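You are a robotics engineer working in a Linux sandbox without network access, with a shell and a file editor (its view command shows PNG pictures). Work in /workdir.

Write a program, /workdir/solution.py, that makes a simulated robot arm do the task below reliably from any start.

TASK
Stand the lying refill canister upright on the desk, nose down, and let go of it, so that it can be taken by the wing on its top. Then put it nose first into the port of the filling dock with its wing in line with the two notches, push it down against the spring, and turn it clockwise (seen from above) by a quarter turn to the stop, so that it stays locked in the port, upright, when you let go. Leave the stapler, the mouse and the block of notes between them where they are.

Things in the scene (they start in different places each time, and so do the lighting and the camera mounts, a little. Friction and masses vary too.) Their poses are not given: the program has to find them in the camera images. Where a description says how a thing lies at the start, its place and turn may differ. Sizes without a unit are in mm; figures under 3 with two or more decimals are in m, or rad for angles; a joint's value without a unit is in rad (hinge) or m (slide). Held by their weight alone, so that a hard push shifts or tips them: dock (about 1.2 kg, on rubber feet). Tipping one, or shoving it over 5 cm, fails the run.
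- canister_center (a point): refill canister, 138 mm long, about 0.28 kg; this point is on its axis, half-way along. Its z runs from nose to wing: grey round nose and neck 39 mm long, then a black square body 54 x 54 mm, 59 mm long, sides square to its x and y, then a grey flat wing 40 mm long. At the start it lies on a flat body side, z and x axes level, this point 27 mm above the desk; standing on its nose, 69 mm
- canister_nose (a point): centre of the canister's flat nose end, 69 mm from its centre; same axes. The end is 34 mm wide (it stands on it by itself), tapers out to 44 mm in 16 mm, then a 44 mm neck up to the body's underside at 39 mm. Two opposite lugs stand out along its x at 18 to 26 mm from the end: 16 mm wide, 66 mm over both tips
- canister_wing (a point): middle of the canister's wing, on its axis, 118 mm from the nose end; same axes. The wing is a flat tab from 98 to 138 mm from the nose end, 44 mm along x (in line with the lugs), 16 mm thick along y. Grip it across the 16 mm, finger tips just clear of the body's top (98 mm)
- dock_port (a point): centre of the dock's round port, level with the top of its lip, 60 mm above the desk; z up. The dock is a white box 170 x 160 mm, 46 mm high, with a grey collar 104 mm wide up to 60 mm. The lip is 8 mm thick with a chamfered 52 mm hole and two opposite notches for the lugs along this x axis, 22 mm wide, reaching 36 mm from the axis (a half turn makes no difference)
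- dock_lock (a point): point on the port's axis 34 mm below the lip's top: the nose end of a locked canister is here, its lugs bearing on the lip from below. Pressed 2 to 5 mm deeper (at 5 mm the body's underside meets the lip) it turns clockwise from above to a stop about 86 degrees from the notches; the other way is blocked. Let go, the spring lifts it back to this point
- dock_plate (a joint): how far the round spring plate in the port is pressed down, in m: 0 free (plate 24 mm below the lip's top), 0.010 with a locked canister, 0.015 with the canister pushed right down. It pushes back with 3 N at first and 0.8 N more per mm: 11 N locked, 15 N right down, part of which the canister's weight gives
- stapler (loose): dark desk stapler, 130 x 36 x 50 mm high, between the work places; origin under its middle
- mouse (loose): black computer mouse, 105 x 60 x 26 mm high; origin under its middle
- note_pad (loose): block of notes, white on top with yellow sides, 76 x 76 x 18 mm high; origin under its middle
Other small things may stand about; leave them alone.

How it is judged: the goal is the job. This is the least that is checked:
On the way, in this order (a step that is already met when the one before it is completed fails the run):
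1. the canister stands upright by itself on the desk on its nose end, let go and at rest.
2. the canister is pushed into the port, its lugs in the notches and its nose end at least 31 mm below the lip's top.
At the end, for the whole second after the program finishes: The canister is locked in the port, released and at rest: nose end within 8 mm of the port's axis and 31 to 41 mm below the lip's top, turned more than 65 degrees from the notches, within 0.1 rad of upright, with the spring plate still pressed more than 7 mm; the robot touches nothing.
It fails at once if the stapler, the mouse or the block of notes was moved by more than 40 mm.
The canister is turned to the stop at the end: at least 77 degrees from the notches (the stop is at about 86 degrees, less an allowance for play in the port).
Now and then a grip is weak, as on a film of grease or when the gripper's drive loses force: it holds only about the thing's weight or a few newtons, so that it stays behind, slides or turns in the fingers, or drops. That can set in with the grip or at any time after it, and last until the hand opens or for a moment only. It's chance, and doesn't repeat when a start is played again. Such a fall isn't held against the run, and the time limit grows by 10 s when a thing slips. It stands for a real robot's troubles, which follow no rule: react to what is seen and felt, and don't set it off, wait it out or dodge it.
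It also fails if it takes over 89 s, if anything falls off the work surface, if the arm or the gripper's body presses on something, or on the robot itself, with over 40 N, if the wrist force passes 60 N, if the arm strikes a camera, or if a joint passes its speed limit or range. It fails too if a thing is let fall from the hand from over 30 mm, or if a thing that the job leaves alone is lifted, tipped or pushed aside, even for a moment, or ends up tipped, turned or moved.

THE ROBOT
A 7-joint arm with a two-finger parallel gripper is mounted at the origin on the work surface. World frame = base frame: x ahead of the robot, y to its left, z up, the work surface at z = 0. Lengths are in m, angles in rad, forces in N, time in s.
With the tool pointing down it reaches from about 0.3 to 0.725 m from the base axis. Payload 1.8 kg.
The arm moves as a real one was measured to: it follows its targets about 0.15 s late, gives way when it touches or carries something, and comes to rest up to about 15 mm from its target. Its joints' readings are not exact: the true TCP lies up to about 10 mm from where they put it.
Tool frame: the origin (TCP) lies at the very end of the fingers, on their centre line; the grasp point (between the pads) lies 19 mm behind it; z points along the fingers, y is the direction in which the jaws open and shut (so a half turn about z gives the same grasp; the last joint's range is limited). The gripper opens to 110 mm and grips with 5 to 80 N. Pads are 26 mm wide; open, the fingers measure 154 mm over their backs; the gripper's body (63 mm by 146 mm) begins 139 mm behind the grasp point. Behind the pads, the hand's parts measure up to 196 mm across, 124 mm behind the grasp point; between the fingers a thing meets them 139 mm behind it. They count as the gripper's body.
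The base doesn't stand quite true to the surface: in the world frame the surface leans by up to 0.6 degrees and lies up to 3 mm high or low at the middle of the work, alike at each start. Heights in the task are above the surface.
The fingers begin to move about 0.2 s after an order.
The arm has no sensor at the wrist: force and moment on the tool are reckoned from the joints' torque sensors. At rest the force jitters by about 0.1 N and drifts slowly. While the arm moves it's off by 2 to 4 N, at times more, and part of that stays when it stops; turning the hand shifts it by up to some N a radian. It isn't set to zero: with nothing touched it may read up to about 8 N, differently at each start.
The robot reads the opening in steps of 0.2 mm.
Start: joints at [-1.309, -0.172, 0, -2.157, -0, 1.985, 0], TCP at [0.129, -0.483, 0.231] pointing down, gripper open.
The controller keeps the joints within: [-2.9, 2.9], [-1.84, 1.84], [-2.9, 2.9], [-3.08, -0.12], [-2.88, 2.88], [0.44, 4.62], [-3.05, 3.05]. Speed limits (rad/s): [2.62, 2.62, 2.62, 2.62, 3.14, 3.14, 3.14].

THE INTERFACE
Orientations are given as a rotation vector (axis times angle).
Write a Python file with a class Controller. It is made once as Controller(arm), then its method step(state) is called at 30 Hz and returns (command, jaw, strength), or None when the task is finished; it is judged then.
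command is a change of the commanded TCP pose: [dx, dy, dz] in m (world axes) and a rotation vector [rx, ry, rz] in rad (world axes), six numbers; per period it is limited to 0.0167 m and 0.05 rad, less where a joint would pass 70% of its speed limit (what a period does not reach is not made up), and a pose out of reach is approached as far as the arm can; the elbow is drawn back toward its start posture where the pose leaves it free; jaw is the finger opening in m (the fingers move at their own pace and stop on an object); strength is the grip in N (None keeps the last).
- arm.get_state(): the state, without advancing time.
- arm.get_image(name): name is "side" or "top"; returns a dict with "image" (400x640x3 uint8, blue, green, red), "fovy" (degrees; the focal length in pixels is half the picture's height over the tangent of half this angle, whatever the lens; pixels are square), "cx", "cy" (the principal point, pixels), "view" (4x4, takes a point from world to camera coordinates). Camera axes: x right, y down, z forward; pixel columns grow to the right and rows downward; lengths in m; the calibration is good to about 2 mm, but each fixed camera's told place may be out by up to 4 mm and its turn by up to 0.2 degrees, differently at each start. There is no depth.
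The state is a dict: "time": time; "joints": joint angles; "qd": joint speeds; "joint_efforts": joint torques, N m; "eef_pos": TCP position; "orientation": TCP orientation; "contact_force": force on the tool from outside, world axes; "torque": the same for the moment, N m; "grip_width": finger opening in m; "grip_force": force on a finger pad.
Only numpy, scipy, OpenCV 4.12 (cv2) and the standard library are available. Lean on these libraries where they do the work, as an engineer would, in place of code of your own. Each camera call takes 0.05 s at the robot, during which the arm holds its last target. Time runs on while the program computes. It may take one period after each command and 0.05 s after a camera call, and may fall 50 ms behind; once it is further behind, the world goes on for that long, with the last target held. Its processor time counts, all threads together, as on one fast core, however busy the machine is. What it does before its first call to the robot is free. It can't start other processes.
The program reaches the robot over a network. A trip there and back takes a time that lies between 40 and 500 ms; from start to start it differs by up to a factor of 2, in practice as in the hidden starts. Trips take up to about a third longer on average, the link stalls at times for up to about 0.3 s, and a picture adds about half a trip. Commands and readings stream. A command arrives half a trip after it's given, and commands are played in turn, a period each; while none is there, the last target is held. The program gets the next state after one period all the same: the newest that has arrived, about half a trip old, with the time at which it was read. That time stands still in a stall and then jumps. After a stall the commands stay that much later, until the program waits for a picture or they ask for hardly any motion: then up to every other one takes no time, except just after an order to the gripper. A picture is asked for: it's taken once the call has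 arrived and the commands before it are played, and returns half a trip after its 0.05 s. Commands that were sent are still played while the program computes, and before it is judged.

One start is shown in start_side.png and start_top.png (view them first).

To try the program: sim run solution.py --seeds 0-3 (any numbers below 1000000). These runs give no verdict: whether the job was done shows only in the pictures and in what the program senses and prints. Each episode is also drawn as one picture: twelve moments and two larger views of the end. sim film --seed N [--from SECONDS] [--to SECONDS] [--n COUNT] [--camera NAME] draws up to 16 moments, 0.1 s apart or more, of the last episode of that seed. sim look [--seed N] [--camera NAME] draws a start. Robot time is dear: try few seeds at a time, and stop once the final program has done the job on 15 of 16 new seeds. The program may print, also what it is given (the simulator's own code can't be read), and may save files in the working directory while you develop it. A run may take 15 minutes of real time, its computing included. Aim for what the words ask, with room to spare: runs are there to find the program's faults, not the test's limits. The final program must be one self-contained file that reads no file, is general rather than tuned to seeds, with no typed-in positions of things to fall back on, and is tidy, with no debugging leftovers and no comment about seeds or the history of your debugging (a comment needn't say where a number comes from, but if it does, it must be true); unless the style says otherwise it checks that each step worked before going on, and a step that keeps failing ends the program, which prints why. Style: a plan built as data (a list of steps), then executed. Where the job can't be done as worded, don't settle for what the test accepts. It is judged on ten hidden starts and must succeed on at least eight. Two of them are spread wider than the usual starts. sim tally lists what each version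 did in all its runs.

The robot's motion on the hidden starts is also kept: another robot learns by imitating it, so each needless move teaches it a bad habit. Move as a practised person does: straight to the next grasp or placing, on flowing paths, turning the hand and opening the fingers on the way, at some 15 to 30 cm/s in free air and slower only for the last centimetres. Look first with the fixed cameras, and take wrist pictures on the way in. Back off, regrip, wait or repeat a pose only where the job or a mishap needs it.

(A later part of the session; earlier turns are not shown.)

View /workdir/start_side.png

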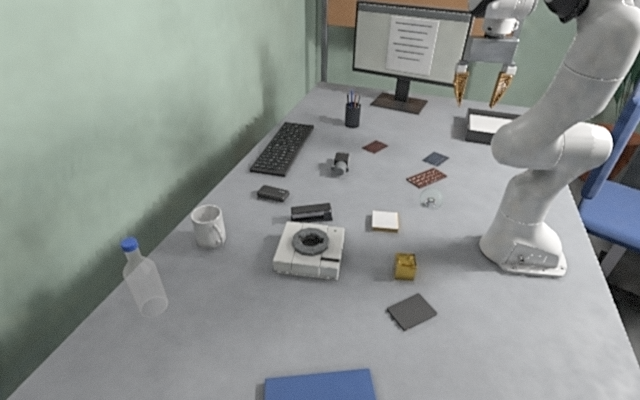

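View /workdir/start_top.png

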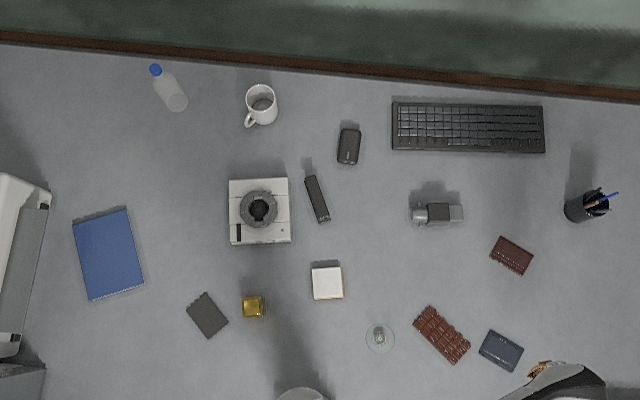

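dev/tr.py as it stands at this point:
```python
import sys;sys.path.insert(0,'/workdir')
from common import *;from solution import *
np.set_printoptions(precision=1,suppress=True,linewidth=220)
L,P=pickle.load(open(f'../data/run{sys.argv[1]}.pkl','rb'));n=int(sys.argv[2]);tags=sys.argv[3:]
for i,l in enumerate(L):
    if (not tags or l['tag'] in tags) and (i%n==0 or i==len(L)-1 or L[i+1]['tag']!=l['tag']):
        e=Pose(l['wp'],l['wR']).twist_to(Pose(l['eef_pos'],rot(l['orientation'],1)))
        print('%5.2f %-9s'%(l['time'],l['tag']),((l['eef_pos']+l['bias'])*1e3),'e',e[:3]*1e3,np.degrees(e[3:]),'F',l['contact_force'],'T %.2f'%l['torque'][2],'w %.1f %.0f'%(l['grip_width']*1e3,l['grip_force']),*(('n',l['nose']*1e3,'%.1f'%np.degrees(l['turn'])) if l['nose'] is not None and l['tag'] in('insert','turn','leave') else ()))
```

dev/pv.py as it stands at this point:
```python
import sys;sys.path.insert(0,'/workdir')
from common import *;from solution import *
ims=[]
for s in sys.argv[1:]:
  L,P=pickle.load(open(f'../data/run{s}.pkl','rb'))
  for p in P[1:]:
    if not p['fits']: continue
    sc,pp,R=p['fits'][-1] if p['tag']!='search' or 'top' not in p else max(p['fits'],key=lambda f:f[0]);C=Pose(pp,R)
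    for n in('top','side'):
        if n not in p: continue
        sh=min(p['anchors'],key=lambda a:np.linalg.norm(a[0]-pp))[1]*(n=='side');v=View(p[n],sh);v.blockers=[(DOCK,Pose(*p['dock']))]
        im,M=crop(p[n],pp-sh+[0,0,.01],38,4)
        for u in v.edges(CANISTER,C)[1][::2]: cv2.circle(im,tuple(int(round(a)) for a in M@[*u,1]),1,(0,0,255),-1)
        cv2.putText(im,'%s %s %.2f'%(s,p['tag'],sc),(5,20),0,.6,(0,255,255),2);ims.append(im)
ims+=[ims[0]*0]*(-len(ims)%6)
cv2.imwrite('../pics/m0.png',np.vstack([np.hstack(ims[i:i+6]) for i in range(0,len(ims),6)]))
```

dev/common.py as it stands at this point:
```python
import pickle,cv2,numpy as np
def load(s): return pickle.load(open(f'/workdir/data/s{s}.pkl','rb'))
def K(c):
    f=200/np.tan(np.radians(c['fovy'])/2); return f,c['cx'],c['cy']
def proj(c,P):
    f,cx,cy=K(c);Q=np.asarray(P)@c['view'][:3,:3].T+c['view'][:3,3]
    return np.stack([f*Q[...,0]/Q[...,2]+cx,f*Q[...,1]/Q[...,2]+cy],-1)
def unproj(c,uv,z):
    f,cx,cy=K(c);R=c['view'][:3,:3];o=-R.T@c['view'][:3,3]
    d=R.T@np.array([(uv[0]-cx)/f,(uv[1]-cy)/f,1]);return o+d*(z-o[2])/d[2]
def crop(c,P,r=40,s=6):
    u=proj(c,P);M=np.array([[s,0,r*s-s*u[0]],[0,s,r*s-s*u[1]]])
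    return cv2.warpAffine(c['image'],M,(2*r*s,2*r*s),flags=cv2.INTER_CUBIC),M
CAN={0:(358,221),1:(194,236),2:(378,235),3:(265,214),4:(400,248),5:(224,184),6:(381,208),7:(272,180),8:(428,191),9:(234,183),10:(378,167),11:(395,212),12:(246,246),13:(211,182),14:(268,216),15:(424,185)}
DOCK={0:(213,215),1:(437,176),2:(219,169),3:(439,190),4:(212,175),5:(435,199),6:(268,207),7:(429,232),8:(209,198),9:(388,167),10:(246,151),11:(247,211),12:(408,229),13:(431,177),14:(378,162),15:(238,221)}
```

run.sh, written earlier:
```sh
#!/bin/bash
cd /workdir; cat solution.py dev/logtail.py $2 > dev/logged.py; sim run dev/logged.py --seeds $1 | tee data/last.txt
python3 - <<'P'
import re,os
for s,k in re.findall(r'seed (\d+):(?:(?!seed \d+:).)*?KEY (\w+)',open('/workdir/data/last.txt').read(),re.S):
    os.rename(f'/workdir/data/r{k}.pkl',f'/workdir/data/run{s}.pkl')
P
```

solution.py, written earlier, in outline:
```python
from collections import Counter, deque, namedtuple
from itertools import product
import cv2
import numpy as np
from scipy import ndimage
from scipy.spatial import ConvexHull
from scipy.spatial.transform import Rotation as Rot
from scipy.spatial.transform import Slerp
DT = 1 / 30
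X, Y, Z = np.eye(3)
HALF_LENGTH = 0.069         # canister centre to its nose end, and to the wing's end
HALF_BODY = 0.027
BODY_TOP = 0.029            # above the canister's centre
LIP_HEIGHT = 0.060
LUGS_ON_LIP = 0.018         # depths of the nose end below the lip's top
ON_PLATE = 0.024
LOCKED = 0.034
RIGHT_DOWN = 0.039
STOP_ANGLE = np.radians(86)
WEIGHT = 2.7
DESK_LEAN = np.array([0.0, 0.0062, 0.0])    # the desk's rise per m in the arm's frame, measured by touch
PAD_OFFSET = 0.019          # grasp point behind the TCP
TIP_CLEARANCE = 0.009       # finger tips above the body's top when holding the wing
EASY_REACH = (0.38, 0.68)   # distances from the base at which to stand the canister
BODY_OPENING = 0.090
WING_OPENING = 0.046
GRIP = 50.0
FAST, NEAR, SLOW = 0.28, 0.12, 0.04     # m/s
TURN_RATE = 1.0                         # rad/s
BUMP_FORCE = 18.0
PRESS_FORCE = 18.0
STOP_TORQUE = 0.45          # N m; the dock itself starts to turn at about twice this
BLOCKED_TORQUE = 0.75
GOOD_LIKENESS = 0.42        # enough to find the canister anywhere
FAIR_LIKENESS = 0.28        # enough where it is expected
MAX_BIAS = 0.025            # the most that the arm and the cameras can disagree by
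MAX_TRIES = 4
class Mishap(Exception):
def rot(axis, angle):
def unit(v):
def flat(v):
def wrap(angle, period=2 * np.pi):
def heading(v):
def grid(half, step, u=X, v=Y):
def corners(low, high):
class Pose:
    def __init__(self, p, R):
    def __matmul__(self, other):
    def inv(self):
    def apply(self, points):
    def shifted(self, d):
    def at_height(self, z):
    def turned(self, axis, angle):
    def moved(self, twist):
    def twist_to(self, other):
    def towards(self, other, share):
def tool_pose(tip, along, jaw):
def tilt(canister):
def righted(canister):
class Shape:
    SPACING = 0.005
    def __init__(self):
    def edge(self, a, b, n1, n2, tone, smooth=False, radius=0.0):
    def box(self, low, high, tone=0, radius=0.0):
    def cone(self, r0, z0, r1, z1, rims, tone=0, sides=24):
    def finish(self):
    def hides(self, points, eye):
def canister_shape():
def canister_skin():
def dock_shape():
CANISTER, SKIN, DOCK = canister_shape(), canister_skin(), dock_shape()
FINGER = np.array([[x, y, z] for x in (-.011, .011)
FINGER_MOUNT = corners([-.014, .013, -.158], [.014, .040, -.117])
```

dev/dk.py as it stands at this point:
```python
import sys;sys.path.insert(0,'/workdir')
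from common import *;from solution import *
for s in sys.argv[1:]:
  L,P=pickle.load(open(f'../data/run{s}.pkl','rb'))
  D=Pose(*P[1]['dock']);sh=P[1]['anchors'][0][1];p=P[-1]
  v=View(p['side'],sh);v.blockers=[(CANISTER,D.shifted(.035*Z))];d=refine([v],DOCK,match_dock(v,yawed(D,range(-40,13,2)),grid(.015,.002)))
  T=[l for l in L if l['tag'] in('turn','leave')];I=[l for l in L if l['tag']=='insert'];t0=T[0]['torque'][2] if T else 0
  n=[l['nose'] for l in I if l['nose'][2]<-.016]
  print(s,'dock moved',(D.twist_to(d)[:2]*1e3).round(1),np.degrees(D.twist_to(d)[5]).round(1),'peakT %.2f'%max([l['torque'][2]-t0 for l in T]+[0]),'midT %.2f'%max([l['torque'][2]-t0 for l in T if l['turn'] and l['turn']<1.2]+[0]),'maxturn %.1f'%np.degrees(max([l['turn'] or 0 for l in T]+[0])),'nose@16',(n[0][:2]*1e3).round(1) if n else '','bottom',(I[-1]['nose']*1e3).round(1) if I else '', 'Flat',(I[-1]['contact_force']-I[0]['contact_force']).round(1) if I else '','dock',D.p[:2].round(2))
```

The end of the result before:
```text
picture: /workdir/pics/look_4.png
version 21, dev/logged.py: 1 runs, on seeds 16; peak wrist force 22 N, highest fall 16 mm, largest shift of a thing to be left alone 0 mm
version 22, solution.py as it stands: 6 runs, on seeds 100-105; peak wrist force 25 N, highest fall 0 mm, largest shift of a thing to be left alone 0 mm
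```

```bash
cd /workdir; dev/run.sh 101 | grep -v "done:"; dev/run.sh 103 | tail -12;  cd dev; python3 tr.py 101 2 insert turn free_hand | cut -c1-170 | sed -n '18,90p'
```

```text
seed 101: ran (39.23 s, 1.12 s of it while the program computed)
  peaks (forces smoothed over 0.04 s; joint_speed as a share of its limit): {'wrist_N': 22.21, 'joint_speed': 0.42}
  printed:
      0.3 s  the canister is lying at [0.608 0.276 0.027]
          hand True [-0.5  0.3  0. ] -> [-1.6 -0.2  2.2]
          down 0.74 ['top', 'side'] (array([-0.9, -2.2, -1.7]), np.float64(1.2))
          hand True [-1.6 -0.2  2.2] -> [-5.1  0.3  0.3]
          hand True [-5.1  0.3  2.4] -> [-5.6  5.8  2.1]
          align [-5.6  5.8  2.1] -> [-5.4  4.1  2.1] score 0.72 held [-2.  0. 38.]
          port 0.55 depth 43.1 turn -4.3 felt 40.7 dock [ 0.4691 -0.0543  0.06  ]
     22.4 s  turned by 7 degrees
     22.4 s  could not turn it to the stop: it is blocked short of the stop
          port 0.63 depth 28.6 turn -2.7  dock [ 0.4691 -0.0543  0.06  ]
          hand True [-5.4  4.1  2.1] -> [-5.7  3.7  2.2]
     25.3 s  the canister is in the port at [ 0.472 -0.055  0.1  ]
          port 0.58 depth 45.4 turn -3.3 felt 44.4 dock [ 0.4691 -0.0543  0.06  ]
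     29.7 s  turned by 25 degrees
     29.7 s  could not turn it to the stop: it is blocked short of the stop
          port 0.43 depth 34.6 turn 35.3  dock [ 0.4691 -0.0543  0.06  ]
          hand True [-5.7  3.7  2.2] -> [-4.3  1.7  3.4]
     31.9 s  the canister is in the port at [ 0.472 -0.053  0.094]
          port 0.42 depth 41.9 turn 33.2 felt 40.2 dock [ 0.4691 -0.0543  0.06  ]
     36.2 s  turned by 82 degrees
          port 0.71 depth 37.2 turn 83.9  dock [ 0.4691 -0.0543  0.06  ]
     37.8 s  seen 37 mm deep, turned by 84 degrees
     37.8 s  the canister is locked in the port
    KEY 01e98be8
seed 101 drawn, picture: /workdir/pics/film_59_101.png
1 run
     18.8 s  done: carry it over the port
          port 0.47 depth 43.6 turn 8.6 felt 38.7 dock [ 0.5104 -0.3275  0.06  ]
     20.8 s  done: push it into the port
     23.1 s  turned by 86 degrees
     23.1 s  done: turn it to the stop
          port 0.31 depth 34.3 turn 97.4  dock [ 0.5104 -0.3275  0.06  ]
     24.7 s  seen 34 mm deep, turned by 97 degrees
     24.7 s  done: let go of the locked canister
     24.7 s  the canister is locked in the port
    KEY 01aad0af
seed 103 drawn, picture: /workdir/pics/film_60_103.png
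1 run
20.67 insert    [472.  -53.  149.3] e [ 0.9  1.1 12.6] [ 0.2 -0.  -0.2] F [ 1.1 -8.6 -1.5] T -1.76 w 13.9 50 n [  1.    1.6 -17.6] 0.2
20.74 insert    [472.3 -53.6 146.2] e [ 1.2  0.5 12.7] [ 0.2 -0.1 -0.2] F [ 2.6 -9.  -1.2] T -1.65 w 13.9 50 n [  1.5   0.9 -20.8] 0.2
20.80 insert    [472.6 -54.1 143.6] e [ 1.4  0.  13.5] [ 0.2 -0.2 -0.2] F [ 3.1 -9.8 -1.9] T -1.68 w 13.9 50 n [  1.9   0.3 -23.4] 0.2
20.88 insert    [472.6 -54.5 140.1] e [ 1.5 -0.4 13.4] [ 0.1 -0.3 -0.2] F [  1.7 -10.8   1.4] T -1.91 w 13.9 50 n [  2.   -0.1 -26.8] 0.2
20.94 insert    [472.7 -54.5 138.3] e [ 1.6 -0.4 14.8] [ 0.1 -0.3 -0.1] F [  1.  -10.6   3.3] T -1.93 w 13.9 50 n [  2.1  -0.3 -28.7] 0.1
21.01 insert    [472.7 -54.5 137. ] e [ 1.6 -0.4 16.9] [ 0.1 -0.3 -0.1] F [  0.7 -10.1   3.2] T -1.89 w 13.9 50 n [  2.1  -0.2 -29.9] 0.1
21.07 insert    [472.6 -54.4 135.7] e [ 1.5 -0.3 19. ] [ 0.  -0.3 -0.1] F [  0.4 -10.    4. ] T -1.93 w 13.9 50 n [  2.1  -0.2 -31.2] 0.1
21.14 insert    [472.6 -54.4 134. ] e [ 1.5 -0.3 20.6] [ 0.  -0.3 -0. ] F [-0.3 -9.2  5.6] T -1.87 w 13.9 50 n [  2.1  -0.2 -33. ] 0.0
21.20 insert    [472.6 -54.3 132.3] e [ 1.5 -0.2 21.9] [ 0.  -0.4 -0. ] F [ 0.1 -8.   7.4] T -1.60 w 13.9 50 n [  2.2  -0.2 -34.6] 0.0
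21.27 insert    [472.7 -54.2 130.1] e [ 1.6 -0.1 22.3] [-0.  -0.4 -0. ] F [ 1.1 -8.6  9.3] T -1.63 w 13.9 50 n [  2.4  -0.1 -36.9] 0.0
21.33 insert    [472.8 -54.2 128.4] e [ 1.7 -0.1 22.6] [-0.  -0.4 -0. ] F [ 0.2 -9.3 11. ] T -1.87 w 13.9 50 n [  2.5  -0.1 -38.6] 0.0
21.41 insert    [473.  -54.1 126.4] e [ 1.9  0.  21.7] [-0.  -0.5 -0.1] F [-2.4 -8.8 20.5] T -1.89 w 13.9 50 n [  2.7  -0.  -40.6] 0.1
21.47 insert    [473.1 -54.  126.3] e [ 2.   0.1 21.6] [-0.  -0.5 -0.1] F [-1.9 -9.5 19.1] T -1.97 w 13.9 50 n [  2.8   0.1 -40.7] 0.1
21.53 insert    [473.1 -54.  126.3] e [ 2.   0.1 21.6] [-0.  -0.5 -0.1] F [-2.2 -9.5 19. ] T -1.99 w 13.9 50 n [  2.8   0.1 -40.7] 0.1
21.75 turn      [473.  -53.9 126.3] e [ 1.9  0.2 21.3] [-0.  -0.5  0.6] F [-2.1 -9.4 18.6] T -1.97 w 13.9 50 n [  2.8   0.1 -39. ] 0.1
21.81 turn      [473.  -53.9 126.3] e [ 1.9  0.2 21.1] [-0.  -0.5  1.9] F [-2.1 -9.2 18.6] T -1.96 w 13.9 50 n [  2.8   0.1 -39. ] 0.1
21.88 turn      [473.  -53.9 126.3] e [ 1.9  0.1 20.9] [-0.  -0.5  3.4] F [-2.3 -9.2 18.5] T -1.96 w 13.9 50 n [  2.8   0.1 -39. ] 0.1
21.95 turn      [473.1 -54.  126.3] e [ 1.9  0.1 20.8] [-0.  -0.5  5.1] F [-2.4 -9.7 18.8] T -2.05 w 13.9 50 n [  2.8   0.1 -39. ] 0.1
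22.01 turn      [473.  -54.  126.3] e [ 1.9  0.1 20.5] [ 0.  -0.5  6.9] F [-2.  -9.4 18.7] T -1.95 w 13.9 50 n [  2.8   0.2 -39. ] 0.2
22.07 turn      [473.  -54.1 126.3] e [ 1.9 -0.  20.3] [ 0.1 -0.5  8.8] F [-0.  -9.2 18.1] T -1.76 w 13.9 50 n [  2.8   0.3 -39. ] 0.7
22.14 turn      [473.  -54.2 126.3] e [ 1.9 -0.2 20.2] [ 0.2 -0.5 10.5] F [ 0.7 -9.6 16.1] T -1.68 w 13.9 50 n [  2.8   0.3 -39. ] 1.6
22.21 turn      [473.1 -54.4 126.3] e [ 1.9 -0.3 20.2] [ 0.2 -0.5 12.1] F [ 0.5 -8.8 15.2] T -1.48 w 13.9 50 n [  2.9   0.2 -39. ] 3.0
22.27 turn      [473.2 -54.5 126.3] e [ 2.  -0.4 20.2] [ 0.1 -0.5 13.8] F [ 0.2 -8.3 15.8] T -1.31 w 13.9 50 n [  3.    0.2 -39. ] 4.7
22.35 turn      [473.3 -54.7 126.3] e [ 2.2 -0.6 20.1] [ 0.1 -0.6 14.8] F [ 1.  -8.4 15.3] T -1.19 w 13.9 50 n [  3.2   0.  -39. ] 7.2
22.41 turn      [473.3 -54.8 126.2] e [ 2.2 -0.7 20. ] [ 0.1 -0.6 14.5] F [ 1.  -8.9 14.6] T -1.27 w 13.9 50 n [  3.3  -0.1 -39. ] 9.4
22.44 turn      [473.4 -54.8 126.2] e [ 2.3 -0.8 20. ] [ 0.1 -0.6 13.5] F [ 0.7 -9.1 14.9] T -1.26 w 13.9 50 n [  3.3  -0.1 -39. ] 10.8
22.48 free_hand [473.4 -54.9 126.2] e [ 2.3 -0.9 19.8] [ 0.1 -0.6 11.5] F [-0.5 -9.  15.1] T -1.36 w 13.9 50
22.55 free_hand [473.6 -55.  126.2] e [ 2.1 -0.9 18.8] [ 0.  -0.5  4.8] F [ 0.9 -8.6 15.8] T -0.94 w 13.9 50
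22.62 free_hand [473.6 -55.2 126.1] e [ 1.6 -1.  16.9] [ 0.  -0.4 -3.2] F [ 1.4 -8.9 15.8] T -0.83 w 13.9 50
22.68 free_hand [473.6 -55.4 126.2] e [ 1.  -1.  14.9] [  0.   -0.2 -10.9] F [ 0.7 -8.1 15. ] T -0.82 w 13.9 50
22.74 free_hand [473.6 -55.3 126.2] e [ 0.5 -0.9 13.1] [  0.   -0.1 -16.4] F [ 0.2 -9.  15. ] T -0.95 w 13.9 50
22.81 free_hand [473.7 -55.3 126.2] e [ 0.3 -0.8 12.1] [ -0.   -0.  -18.1] F [  0.2 -10.1  13. ] T -1.40 w 13.9 50
22.88 free_hand [474.  -55.3 126.4] e [ 0.5 -0.8 12.1] [ -0.   -0.1 -14.7] F [ 2.  -8.9 11.1] T -1.23 w 13.9 50
22.94 free_hand [474.2 -55.4 126.6] e [ 0.8 -0.8 12.4] [ -0.1  -0.1 -10.8] F [ 1.7 -8.2 11. ] T -1.20 w 13.9 50
23.01 free_hand [474.7 -55.4 127. ] e [ 1.2 -0.9 12.7] [-0.1 -0.2 -6.3] F [ 0.1 -9.  10.5] T -1.47 w 13.9 50
23.08 free_hand [475.  -55.5 127.2] e [ 1.5 -1.  12.7] [-0.1 -0.2 -3.1] F [ 0.2 -9.6  9.4] T -1.71 w 13.9 50
23.14 free_hand [475.  -55.5 127.2] e [ 1.5 -1.  10.4] [-0.1 -0.2 -1.8] F [ 0.7 -9.2  8.4] T -1.61 w 13.9 50
23.21 free_hand [475.1 -55.5 127.3] e [ 1.6 -1.   6.3] [-0.1 -0.2 -1. ] F [-0.2 -9.4  8.1] T -1.83 w 13.9 50
23.27 free_hand [475.1 -55.5 127.4] e [ 1.7 -1.   1. ] [-0.2 -0.2 -0.6] F [-0.2 -9.6  8.1] T -1.85 w 13.9 50
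23.34 free_hand [475.4 -55.6 127.6] e [ 2.  -1.  -4.3] [-0.2 -0.3 -0.4] F [-1.3 -9.2  7.3] T -1.83 w 13.9 50
23.41 free_hand [476.2 -55.7 128.3] e [ 2.7 -1.1 -8.5] [-0.2 -0.4 -0.3] F [-2.7 -9.3  7.3] T -1.87 w 13.9 50
23.48 free_hand [477.3 -55.8 129.7] e [  3.8  -1.3 -10.3] [-0.2 -0.5 -0.2] F [-1.8 -9.5  6.1] T -1.80 w 13.9 50
23.54 free_hand [477.4 -55.8 131.8] e [ 4.  -1.3 -9.4] [-0.2 -0.5 -0.2] F [-1.  -9.7  4.6] T -1.73 w 13.9 50
23.61 free_hand [477.6 -55.8 135.2] e [ 4.1 -1.3 -6. ] [-0.2 -0.4 -0.2] F [ -0.5 -10.4   2.3] T -1.85 w 13.9 50
23.68 free_hand [477.6 -55.9 138.5] e [ 4.1 -1.3 -2.7] [-0.2 -0.4 -0.2] F [-0.5 -9.4  0.9] T -1.64 w 13.9 50
23.75 free_hand [477.6 -55.9 140.7] e [ 4.1 -1.4 -0.5] [-0.2 -0.5 -0.2] F [-0.3 -8.8 -0.2] T -1.54 w 13.9 50
23.82 free_hand [477.6 -55.9 140.9] e [ 4.1 -1.3 -0.3] [-0.1 -0.5 -0.2] F [-0.3 -9.4 -0.6] T -1.67 w 13.9 50
23.88 free_hand [477.6 -55.9 140.9] e [ 4.1 -1.3 -0.3] [-0.1 -0.5 -0.2] F [-0.4 -9.5 -0.8] T -1.72 w 13.9 50
23.95 free_hand [477.6 -55.9 140.9] e [ 4.1 -1.3 -0.3] [-0.1 -0.5 -0.2] F [-0.2 -9.6 -0.9] T -1.71 w 13.9 50
24.01 free_hand [477.5 -55.9 140.9] e [ 4.  -1.3 -0.3] [-0.1 -0.5 -0.2] F [ 0.3 -9.5 -1. ] T -1.69 w 13.9 50
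24.07 free_hand [477.4 -55.9 140.9] e [ 3.9 -1.3 -0.3] [-0.1 -0.5 -0.2] F [ 0.6 -8.8 -1.9] T -1.80 w 17.1 0
24.14 free_hand [477.4 -55.3 140.8] e [ 0.  0. -0.] [ 0. -0.  0.] F [ 1.9 -8.7 -1. ] T -1.77 w 35.3 0
24.21 free_hand [477.5 -54.6 140.7] e [ 0.1  0.7 -0.6] [0. 0. 0.] F [ 1.5 -8.7 -1.3] T -1.83 w 43.3 0
24.28 free_hand [477.5 -54.1 140.6] e [ 0.1  1.1 -2.9] [0.  0.  0.1] F [ 1.9 -8.4 -1.7] T -1.74 w 45.5 0
24.35 free_hand [477.5 -54.  140.6] e [ 0.1  1.3 -8. ] [0.  0.  0.1] F [ 2.1 -8.4 -1.4] T -1.71 w 45.9 0
24.42 free_hand [477.5 -54.1 140.6] e [  0.    1.2 -16.2] [0.  0.  0.1] F [ 2.2 -8.4 -1.4] T -1.72 w 45.9 0
24.48 free_hand [476.5 -54.1 140.8] e [ -0.9   1.2 -26. ] [0.1 0.2 0.1] F [ 1.8 -7.1 -1.3] T -1.43 w 46.1 0
24.55 free_hand [474.9 -54.  143.3] e [ -2.5   1.2 -33. ] [0.1 0.7 0. ] F [ 1.5 -8.5 -3. ] T -1.78 w 46.1 0
24.62 free_hand [474.9 -54.1 149.2] e [ -2.5   1.1 -34.2] [0.1 0.8 0. ] F [ 3.1 -8.9 -3.7] T -1.75 w 46.1 0
24.68 free_hand [475.5 -54.2 158.3] e [ -1.9   1.  -28.9] [0.2 0.8 0. ] F [ 2.3 -8.7 -4.2] T -1.76 w 46.1 0
24.75 free_hand [476.  -54.3 169.7] e [ -1.4   1.  -19. ] [0.2 0.7 0. ] F [ 2.  -8.3 -1.7] T -1.74 w 46.1 0
24.82 free_hand [476.2 -54.2 181.1] e [-1.3  1.1 -7.9] [0.2 0.5 0. ] F [ 1.4 -8.2 -0.6] T -1.75 w 46.1 0
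24.85 free_hand [476.  -54.2 186.1] e [-1.4  1.1 -2.9] [0.2 0.4 0. ] F [ 3.9 -7.6 -0.5] T -1.43 w 46.1 0
26.96 insert    [472.5 -56.5 137.2] e [ 0.1 -0.1  0.3] [-0. -0. -0.] F [ 4.3 -8.7 -2.4] T -1.70 w 13.9 50 n [  4.2  -2.4 -28.7] -2.8
27.02 insert    [472.3 -56.3 137.1] e [ 0.8 -0.5  1.6] [-0.  -0.2  0. ] F [ 4.  -8.9 -1.4] T -1.66 w 13.9 50 n [  4.   -2.2 -28.7] -2.8
27.08 insert    [472.3 -56.2 137.1] e [ 2.  -1.3  3.9] [-0.  -0.4  0. ] F [ 3.8 -8.4 -1.8] T -1.58 w 13.9 50 n [  4.   -2.1 -28.7] -2.9
27.16 insert    [472.3 -56.3 137.1] e [ 2.8 -1.9  6.4] [-0.1 -0.6  0. ] F [ 3.9 -8.4 -2.4] T -1.60 w 13.9 50 n [  4.   -2.1 -28.7] -2.9
27.23 insert    [472.3 -56.1 137.1] e [ 2.9 -1.9  8.9] [-0.1 -0.6  0.1] F [ 3.9 -8.6 -1.2] T -1.60 w 13.9 50 n [  4.   -2.  -28.7] -2.9
27.28 insert    [472.2 -55.9 137. ] e [ 2.8 -1.6 11.3] [-0.1 -0.6  0.1] F [ 4.3 -9.   0.8] T -1.58 w 13.9 50 n [  3.9  -1.8 -28.8] -2.9
27.36 insert    [472.  -55.5 136.7] e [ 2.7 -1.3 13.7] [-0.1 -0.6  0.1] F [ 4.5 -9.9  0.5] T -1.77 w 13.9 50 n [  3.7  -1.4 -29.1] -2.9
27.42 insert    [472.  -55.3 136. ] e [ 2.7 -1.1 15.6] [-0.1 -0.6  0.1] F [ 4.3 -9.6  0.3] T -1.70 w 13.9 50 n [  3.7  -1.3 -29.8] -3.0
27.48 insert    [471.9 -55.4 134.6] e [ 2.6 -1.1 17.2] [-0.1 -0.6  0.1] F [ 3.1 -9.2  1.4] T -1.79 w 13.9 50 n [  3.7  -1.3 -31.2] -3.0
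27.55 insert    [471.9 -55.3 133. ] e [ 2.6 -1.  18.9] [-0.1 -0.7  0.2] F [ 2.5 -9.6  1.6] T -1.92 w 13.9 50 n [  3.8  -1.2 -32.8] -3.0
```

```bash
cd /workdir/dev; python3 tr.py 101 3 turn leave | cut -c1-170 | sed -n '8,90p'; python3 dk.py 101 103; python3 pv.py 103; python3 - <<'E'
import sys;sys.path.insert(0,'/workdir')
from common import *;from solution import *
np.set_printoptions(precision=2,suppress=True,linewidth=200)
# torque about the last joint and the wrist reading through the turn
for s in (101,103,6,13,12,7):
    L,P=pickle.load(open(f'../data/run{s}.pkl','rb'))
    idx=[i for i,l in enumerate(L) if l['tag']=='turn'];print(s)
    T=[L[i] for i in idx if i>idx[-1]-95]+L[idx[-1]+1:idx[-1]+10]
    print(' ang',np.array([np.degrees(l['turn'] or 0) for l in T[::4]]).round(0))
    print(' Tz ',np.array([l['torque'][2] for l in T[::4]]))
    print(' j7 ',np.array([l['joint_efforts'][6] for l in T[::4]]))
E
```

View /workdir/pics/m0.png

```text
22.41 turn      [473.3 -54.8 126.2] e [ 2.2 -0.7 20. ] [ 0.1 -0.6 14.5] F [ 1.  -8.9 14.6] T -1.27 w 13.9 50 n [  3.3  -0.1 -39. ] 9.4
22.44 turn      [473.4 -54.8 126.2] e [ 2.3 -0.8 20. ] [ 0.1 -0.6 13.5] F [ 0.7 -9.1 14.9] T -1.26 w 13.9 50 n [  3.3  -0.1 -39. ] 10.8
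28.12 turn      [472.3 -55.  121.4] e [ 3.  -0.8 25.9] [-0.1 -0.6  0.4] F [-1.5 -9.4 20. ] T -2.16 w 13.9 52 n [  4.1  -1.  -39. ] -3.0
28.37 turn      [472.3 -55.  121.4] e [ 2.9 -0.9 25.6] [-0.1 -0.6  2.2] F [-1.4 -9.3 20.5] T -2.15 w 13.9 52 n [  4.1  -1.  -39. ] -3.0
28.48 turn      [472.3 -55.  121.4] e [ 2.9 -1.  25.3] [-0.1 -0.6  4.5] F [-1.4 -9.2 20.8] T -2.15 w 13.9 52 n [  4.1  -1.  -39. ] -3.0
28.57 turn      [472.3 -55.  121.4] e [ 2.8 -1.2 25. ] [-0.1 -0.6  7.2] F [-1.  -8.7 19.5] T -2.01 w 13.9 52 n [  4.1  -1.  -39. ] -2.8
28.68 turn      [472.4 -54.9 121.4] e [ 2.8 -1.2 24.7] [-0.1 -0.6  9.5] F [ 1.3 -9.3 16.8] T -2.03 w 13.9 52 n [  4.3  -0.8 -39.1] -1.6
28.77 turn      [472.7 -54.9 121.3] e [ 3.  -1.4 24.6] [-0.2 -0.7 12. ] F [ 0.7 -9.  18.2] T -1.73 w 13.9 52 n [  4.6  -0.8 -39.1] 0.3
28.88 turn      [472.7 -55.1 121.4] e [ 2.9 -1.9 24.5] [-0.2 -0.7 14.3] F [-0.9 -8.3 17.9] T -1.65 w 13.9 52 n [  4.6  -1.1 -39.1] 3.4
28.90 turn      [472.7 -55.1 121.4] e [ 2.8 -2.1 24.3] [-0.3 -0.6 17.4] F [ 0.3 -9.6 18.9] T -1.82 w 13.9 52 n [  4.6  -1.1 -39.1] 4.2
28.90 turn      [472.7 -55.1 121.4] e [ 2.8 -2.1 24.2] [-0.3 -0.6 17.6] F [ 0.3 -9.6 18.9] T -1.82 w 13.9 52 n [  4.6  -1.1 -39.1] 4.2
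29.17 turn      [472.8 -55.3 121.3] e [ 2.7 -2.3 23.9] [-0.3 -0.6  9.3] F [-1.  -9.4 18.7] T -1.71 w 13.9 52 n [  4.7  -1.5 -39.1] 13.9
29.27 turn      [472.8 -55.4 121.3] e [ 2.7 -2.6 23.8] [-0.4 -0.6 10.7] F [-0.3 -7.9 17.4] T -1.31 w 13.9 52 n [  4.7  -1.6 -39.1] 15.9
29.38 turn      [473.  -55.4 121.3] e [ 2.6 -2.8 23.6] [-0.4 -0.6 13.8] F [-1.4 -8.  17.4] T -1.34 w 13.9 52 n [  4.8  -1.7 -39.1] 18.2
29.47 turn      [473.  -55.5 121.3] e [ 2.3 -3.  23.6] [-0.4 -0.6 18.2] F [-2.6 -7.6 16.4] T -1.41 w 13.9 52 n [  4.8  -1.7 -39.1] 19.5
29.57 turn      [472.9 -55.6 121.3] e [ 2.  -3.3 23.5] [-0.5 -0.6 21.8] F [-1.7 -7.4 17. ] T -1.11 w 13.9 52 n [  4.8  -1.9 -39.1] 21.7
29.68 turn      [472.9 -55.8 121.3] e [ 1.7 -3.6 23.5] [-0.5 -0.5 23.5] F [-2.  -6.7 18.2] T -0.81 w 13.9 52 n [  4.8  -2.1 -39.1] 25.3
29.77 turn      [472.9 -55.9 121.3] e [ 1.6 -3.8 23.5] [-0.6 -0.5 21.4] F [-1.1 -7.8 18.4] T -0.60 w 13.9 52 n [  4.7  -2.4 -39.1] 29.7
34.75 turn      [470.6 -54.6 125.3] e [ 1.9 -0.6 19.6] [-0.1 -0.6  1.2] F [-1.7 -8.7 16.3] T -0.54 w 14.0 50 n [  2.9  -0.8 -39. ] 35.4
34.85 turn      [470.6 -54.7 125.3] e [ 1.8 -0.7 19.2] [-0.1 -0.6  3.3] F [-1.6 -8.9 16.1] T -0.54 w 14.0 50 n [  2.9  -0.8 -39. ] 35.4
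34.95 turn      [470.6 -54.6 125.3] e [ 1.8 -0.8 18.9] [-0.1 -0.6  5.9] F [-2.  -8.8 16. ] T -0.52 w 14.0 50 n [  3.   -0.6 -39. ] 35.5
35.06 turn      [470.6 -54.7 125.3] e [ 1.7 -1.  18.6] [ 0.1 -0.6  8.6] F [-2.  -8.7 14.9] T -0.53 w 14.0 50 n [  3.   -0.4 -39. ] 36.1
35.15 turn      [470.6 -54.6 125.3] e [ 1.6 -1.1 18.3] [ 0.1 -0.6 11.2] F [-1.  -8.7 14.2] T -0.44 w 14.0 50 n [  3.   -0.2 -39. ] 37.6
35.26 turn      [470.7 -54.3 125.3] e [ 1.6 -1.  18. ] [ 0.2 -0.6 13.4] F [-1.2 -7.5 13.8] T -0.42 w 14.0 50 n [  3.    0.2 -39. ] 40.4
35.35 turn      [470.8 -54.1 125.3] e [ 1.5 -1.  17.8] [ 0.2 -0.6 16. ] F [-0.  -8.7 12.8] T -0.22 w 14.0 50 n [  3.1   0.4 -39. ] 43.5
35.45 turn      [470.8 -53.9 125.4] e [ 1.4 -1.  17.7] [ 0.2 -0.6 17.8] F [ 0.4 -9.2 12.6] T -0.02 w 14.0 50 n [  3.1   0.6 -38.9] 47.5
35.55 turn      [470.9 -53.6 125.4] e [ 1.2 -0.9 17.6] [ 0.2 -0.6 18.5] F [-0.7 -7.1 12. ] T -0.09 w 14.0 50 n [  3.1   0.8 -38.9] 52.5
35.65 turn      [471.2 -53.3 125.5] e [ 1.3 -0.7 17.6] [ 0.2 -0.6 18.5] F [ 1.4 -6.7 10. ] T 0.41 w 14.0 50 n [  3.3   1.2 -38.8] 58.0
35.75 turn      [471.6 -52.8 125.6] e [ 1.5 -0.3 17.6] [ 0.2 -0.5 17. ] F [ 1.4 -8.3 11.5] T 0.49 w 14.0 50 n [  3.6   1.7 -38.7] 63.6
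35.85 turn      [471.7 -52.3 125.5] e [ 1.5  0.1 17.6] [ 0.2 -0.5 14.4] F [ 1.4 -6.4 10.2] T 0.87 w 14.0 50 n [  3.6   2.1 -38.8] 69.2
35.95 turn      [471.8 -52.  125.6] e [ 1.5  0.3 17.6] [ 0.2 -0.4 11.6] F [ 0.7 -4.5 10.9] T 0.70 w 14.0 50 n [  3.6   2.3 -38.7] 74.1
36.05 turn      [471.9 -51.8 125.6] e [ 1.5  0.6 17.6] [ 0.2 -0.4  9.2] F [ 1.7 -6.8 11. ] T 0.96 w 14.0 50 n [  3.7   2.6 -38.7] 78.1
36.15 turn      [472.  -51.6 125.6] e [ 1.6  0.8 17.6] [ 0.3 -0.4  7.6] F [ 2.4 -7.9 11.6] T 1.37 w 13.9 50 n [  3.7   2.9 -38.7] 81.1
36.25 leave     [472.  -51.4 125.6] e [ 1.6  0.9 10.9] [ 0.3 -0.3  3.4] F [-0.2 -7.2 14.2] T 1.52 w 14.0 50 n [  3.7   3.  -38.7] 83.3
36.35 leave     [472.1 -51.2 125.6] e [ 1.6  1.1 -0.8] [ 0.3 -0.3 -1.9] F [-2.  -5.9 15.7] T 1.54 w 14.0 50 n [  3.6   3.2 -38.7] 84.8
36.46 leave     [472.3 -51.1 126. ] e [ 1.8  1.2 -3.7] [ 0.3 -0.3 -3.3] F [-1.1 -5.6  8.2] T 1.43 w 14.0 50
36.56 leave     [472.6 -51.1 128.3] e [ 2.1  1.2 -1.3] [ 0.3 -0.2 -2.5] F [-0.1 -5.6  6. ] T 1.42 w 14.0 50
36.66 leave     [472.2 -50.9 130.7] e [1.8 1.4 1. ] [ 0.4 -0.  -1.3] F [ 2.2 -5.8  1.1] T 0.90 w 13.9 50
36.75 leave     [472.5 -51.  130.7] e [2.  1.4 1.1] [ 0.4 -0.  -0.8] F [ 3.2 -5.2 -2.1] T 1.05 w 17.1 0
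36.85 leave     [472.5 -50.8 130.6] e [-0.   0.  -0.2] [0.  0.  0.1] F [ 3.6 -5.8 -2.2] T 1.13 w 40.8 0
36.96 leave     [472.5 -50.8 130.7] e [ 0.   0.1 -2.8] [-0.  -0.   0.2] F [ 3.9 -5.5 -1.6] T 1.14 w 45.5 0
37.06 leave     [472.5 -50.7 130.6] e [ -0.    0.1 -11.6] [-0.   0.   0.2] F [ 3.8 -5.2 -1.9] T 1.11 w 45.9 0
37.15 leave     [472.4 -50.7 131.2] e [ -0.1   0.1 -26.7] [0.  0.1 0.2] F [ 4.3 -4.8 -2.6] T 1.27 w 46.1 0
37.25 leave     [472.4 -50.6 135.8] e [ -0.1   0.3 -40.5] [0.1 0.3 0.2] F [ 4.3 -6.7 -3.6] T 1.25 w 46.1 0
37.36 leave     [473.5 -50.5 148.9] e [  1.    0.3 -42. ] [0.1 0.3 0.3] F [ 5.4 -6.2 -3.8] T 1.46 w 46.1 0
37.45 leave     [474.3 -50.4 166.2] e [  1.9   0.5 -32.3] [0.1 0.2 0.3] F [ 3.4 -4.9 -3.5] T 0.95 w 46.1 0
37.55 leave     [474.3 -50.1 187.1] e [  1.8   0.7 -13.5] [ 0.1 -0.   0.3] F [ 3.2 -5.9 -0.5] T 0.92 w 46.1 0
37.62 leave     [473.5 -49.9 198.4] e [ 1.   0.9 -2.2] [ 0.1 -0.2  0.4] F [ 2.7 -7.3 -0.3] T 0.87 w 46.1 0
101 dock moved [1.1 1.7] 0.5 peakT 3.60 midT 2.71 maxturn 85.2 nose@16 [0.7 1.8] bottom [  3.   -0.8 -40.1] Flat [-5.1 -0.8 19.6] dock [ 0.47 -0.05]
103 dock moved [0.1 1.4] 0.6 peakT 0.57 midT 0.09 maxturn 88.2 nose@16 [-0.2  0.9] bottom [  2.    1.6 -38.4] Flat [-2.1  2.9 21.9] dock [ 0.51 -0.33]
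101
 ang [35. 35. 35. 37. 39. 44. 49. 56. 64. 71. 77. 81. 84. 85.]
 Tz  [-0.6  -0.53 -0.52 -0.37 -0.12 -0.22 -0.1   0.29  0.49  0.88  0.79  1.37  1.61  1.49]
 j7  [-1.14 -1.06 -0.31  0.13  0.34  0.27  0.33  0.69  0.89  1.2   1.16  1.79  1.98  1.56]
103
 ang [-0. -0.  0.  3.  6. 10. 16. 23. 31. 38. 46. 53. 61. 69. 76. 81. 84. 86. 88.]
 Tz  [ 0.22  0.2   0.19  0.2  -0.01  0.08  0.2   0.01 -0.1   0.05  0.07 -0.29 -0.09  0.19 -0.04  0.34  0.36  0.58  0.8 ]
 j7  [0.69 0.65 0.67 0.74 0.48 0.57 0.66 0.49 0.35 0.5  0.53 0.14 0.33 0.59 0.38 0.73 0.83 1.03 1.22]
6
 ang [ 0.  0.  0.  1.  4.  8. 13. 20. 20. 32. 35. 38. 40. 43. 49. 57. 64. 71. 77. 81. 83. 85. 87. 89.]
 Tz  [-1.02 -1.   -0.97 -0.84 -0.87 -1.09 -1.08 -1.1  -1.1  -0.86 -0.37 -0.72 -0.81 -0.69 -0.37 -0.64 -0.54 -0.32 -0.7  -0.05 -0.19 -0.21 -0.01  0.34]
 j7  [-1.27 -1.33 -0.6  -0.29 -0.37 -0.65 -0.62 -0.64 -0.64 -0.52  0.01 -0.28 -0.29 -0.15  0.07 -0.16 -0.08  0.08 -0.34  0.4   0.23  0.26  0.46  0.86]
13
 ang [-0. -0.  1.  3.  6. 10. 16. 23. 31. 38. 46. 52. 52. 64. 66. 69. 71. 72. 76. 80. 84. 86. 88. 88.]
 Tz  [-0.92 -0.9  -0.91 -0.91 -0.8  -0.52 -0.76 -0.62 -0.63 -0.42 -0.36 -0.31 -0.31 -0.13 -0.08 -0.05 -0.17 -0.07  0.16  0.43  0.28  0.43  0.95  1.12]
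 j7  [-0.41 -0.45 -0.39 -0.45 -0.34 -0.01 -0.23 -0.18 -0.21 -0.    0.11  0.1   0.1   0.3   0.57  0.29  0.34  0.46  0.61  0.85  0.72  0.85  1.44  1.56]
12
 ang [ 0.  0.  0.  1.  4.  9. 15. 22. 30. 37. 45. 53. 60. 68. 74. 79. 83. 85. 87. 88. 90.  0.]
 Tz  [0.19 0.22 0.22 0.18 0.24 0.35 0.31 0.85 1.06 0.88 0.86 1.23 1.12 1.25 1.35 0.98 1.14 1.15 1.12 1.52 1.96 1.56]
 j7  [-0.36 -0.13  0.69  0.74  0.73  0.87  0.82  1.32  1.48  1.39  1.27  1.72  1.54  1.63  1.74  1.4   1.6   1.59  1.59  1.98  2.43  1.83]
7
 ang [ 0.  0.  0.  1.  3.  8. 13. 20. 28. 35. 43. 51. 58. 66. 73. 79. 82. 84. 86. 88. 89.]
 Tz  [-0.18 -0.17 -0.15 -0.11 -0.01 -0.03 -0.04 -0.09 -0.06 -0.16 -0.09 -0.12 -0.02 -0.01  0.07  0.1   0.29  0.4   0.39  0.66  1.  ]
 j7  [-0.7  -0.54  0.15  0.43  0.49  0.45  0.46  0.32  0.37  0.22  0.38  0.34  0.43  0.41  0.47  0.49  0.71  0.86  0.76  1.03  1.37]
```

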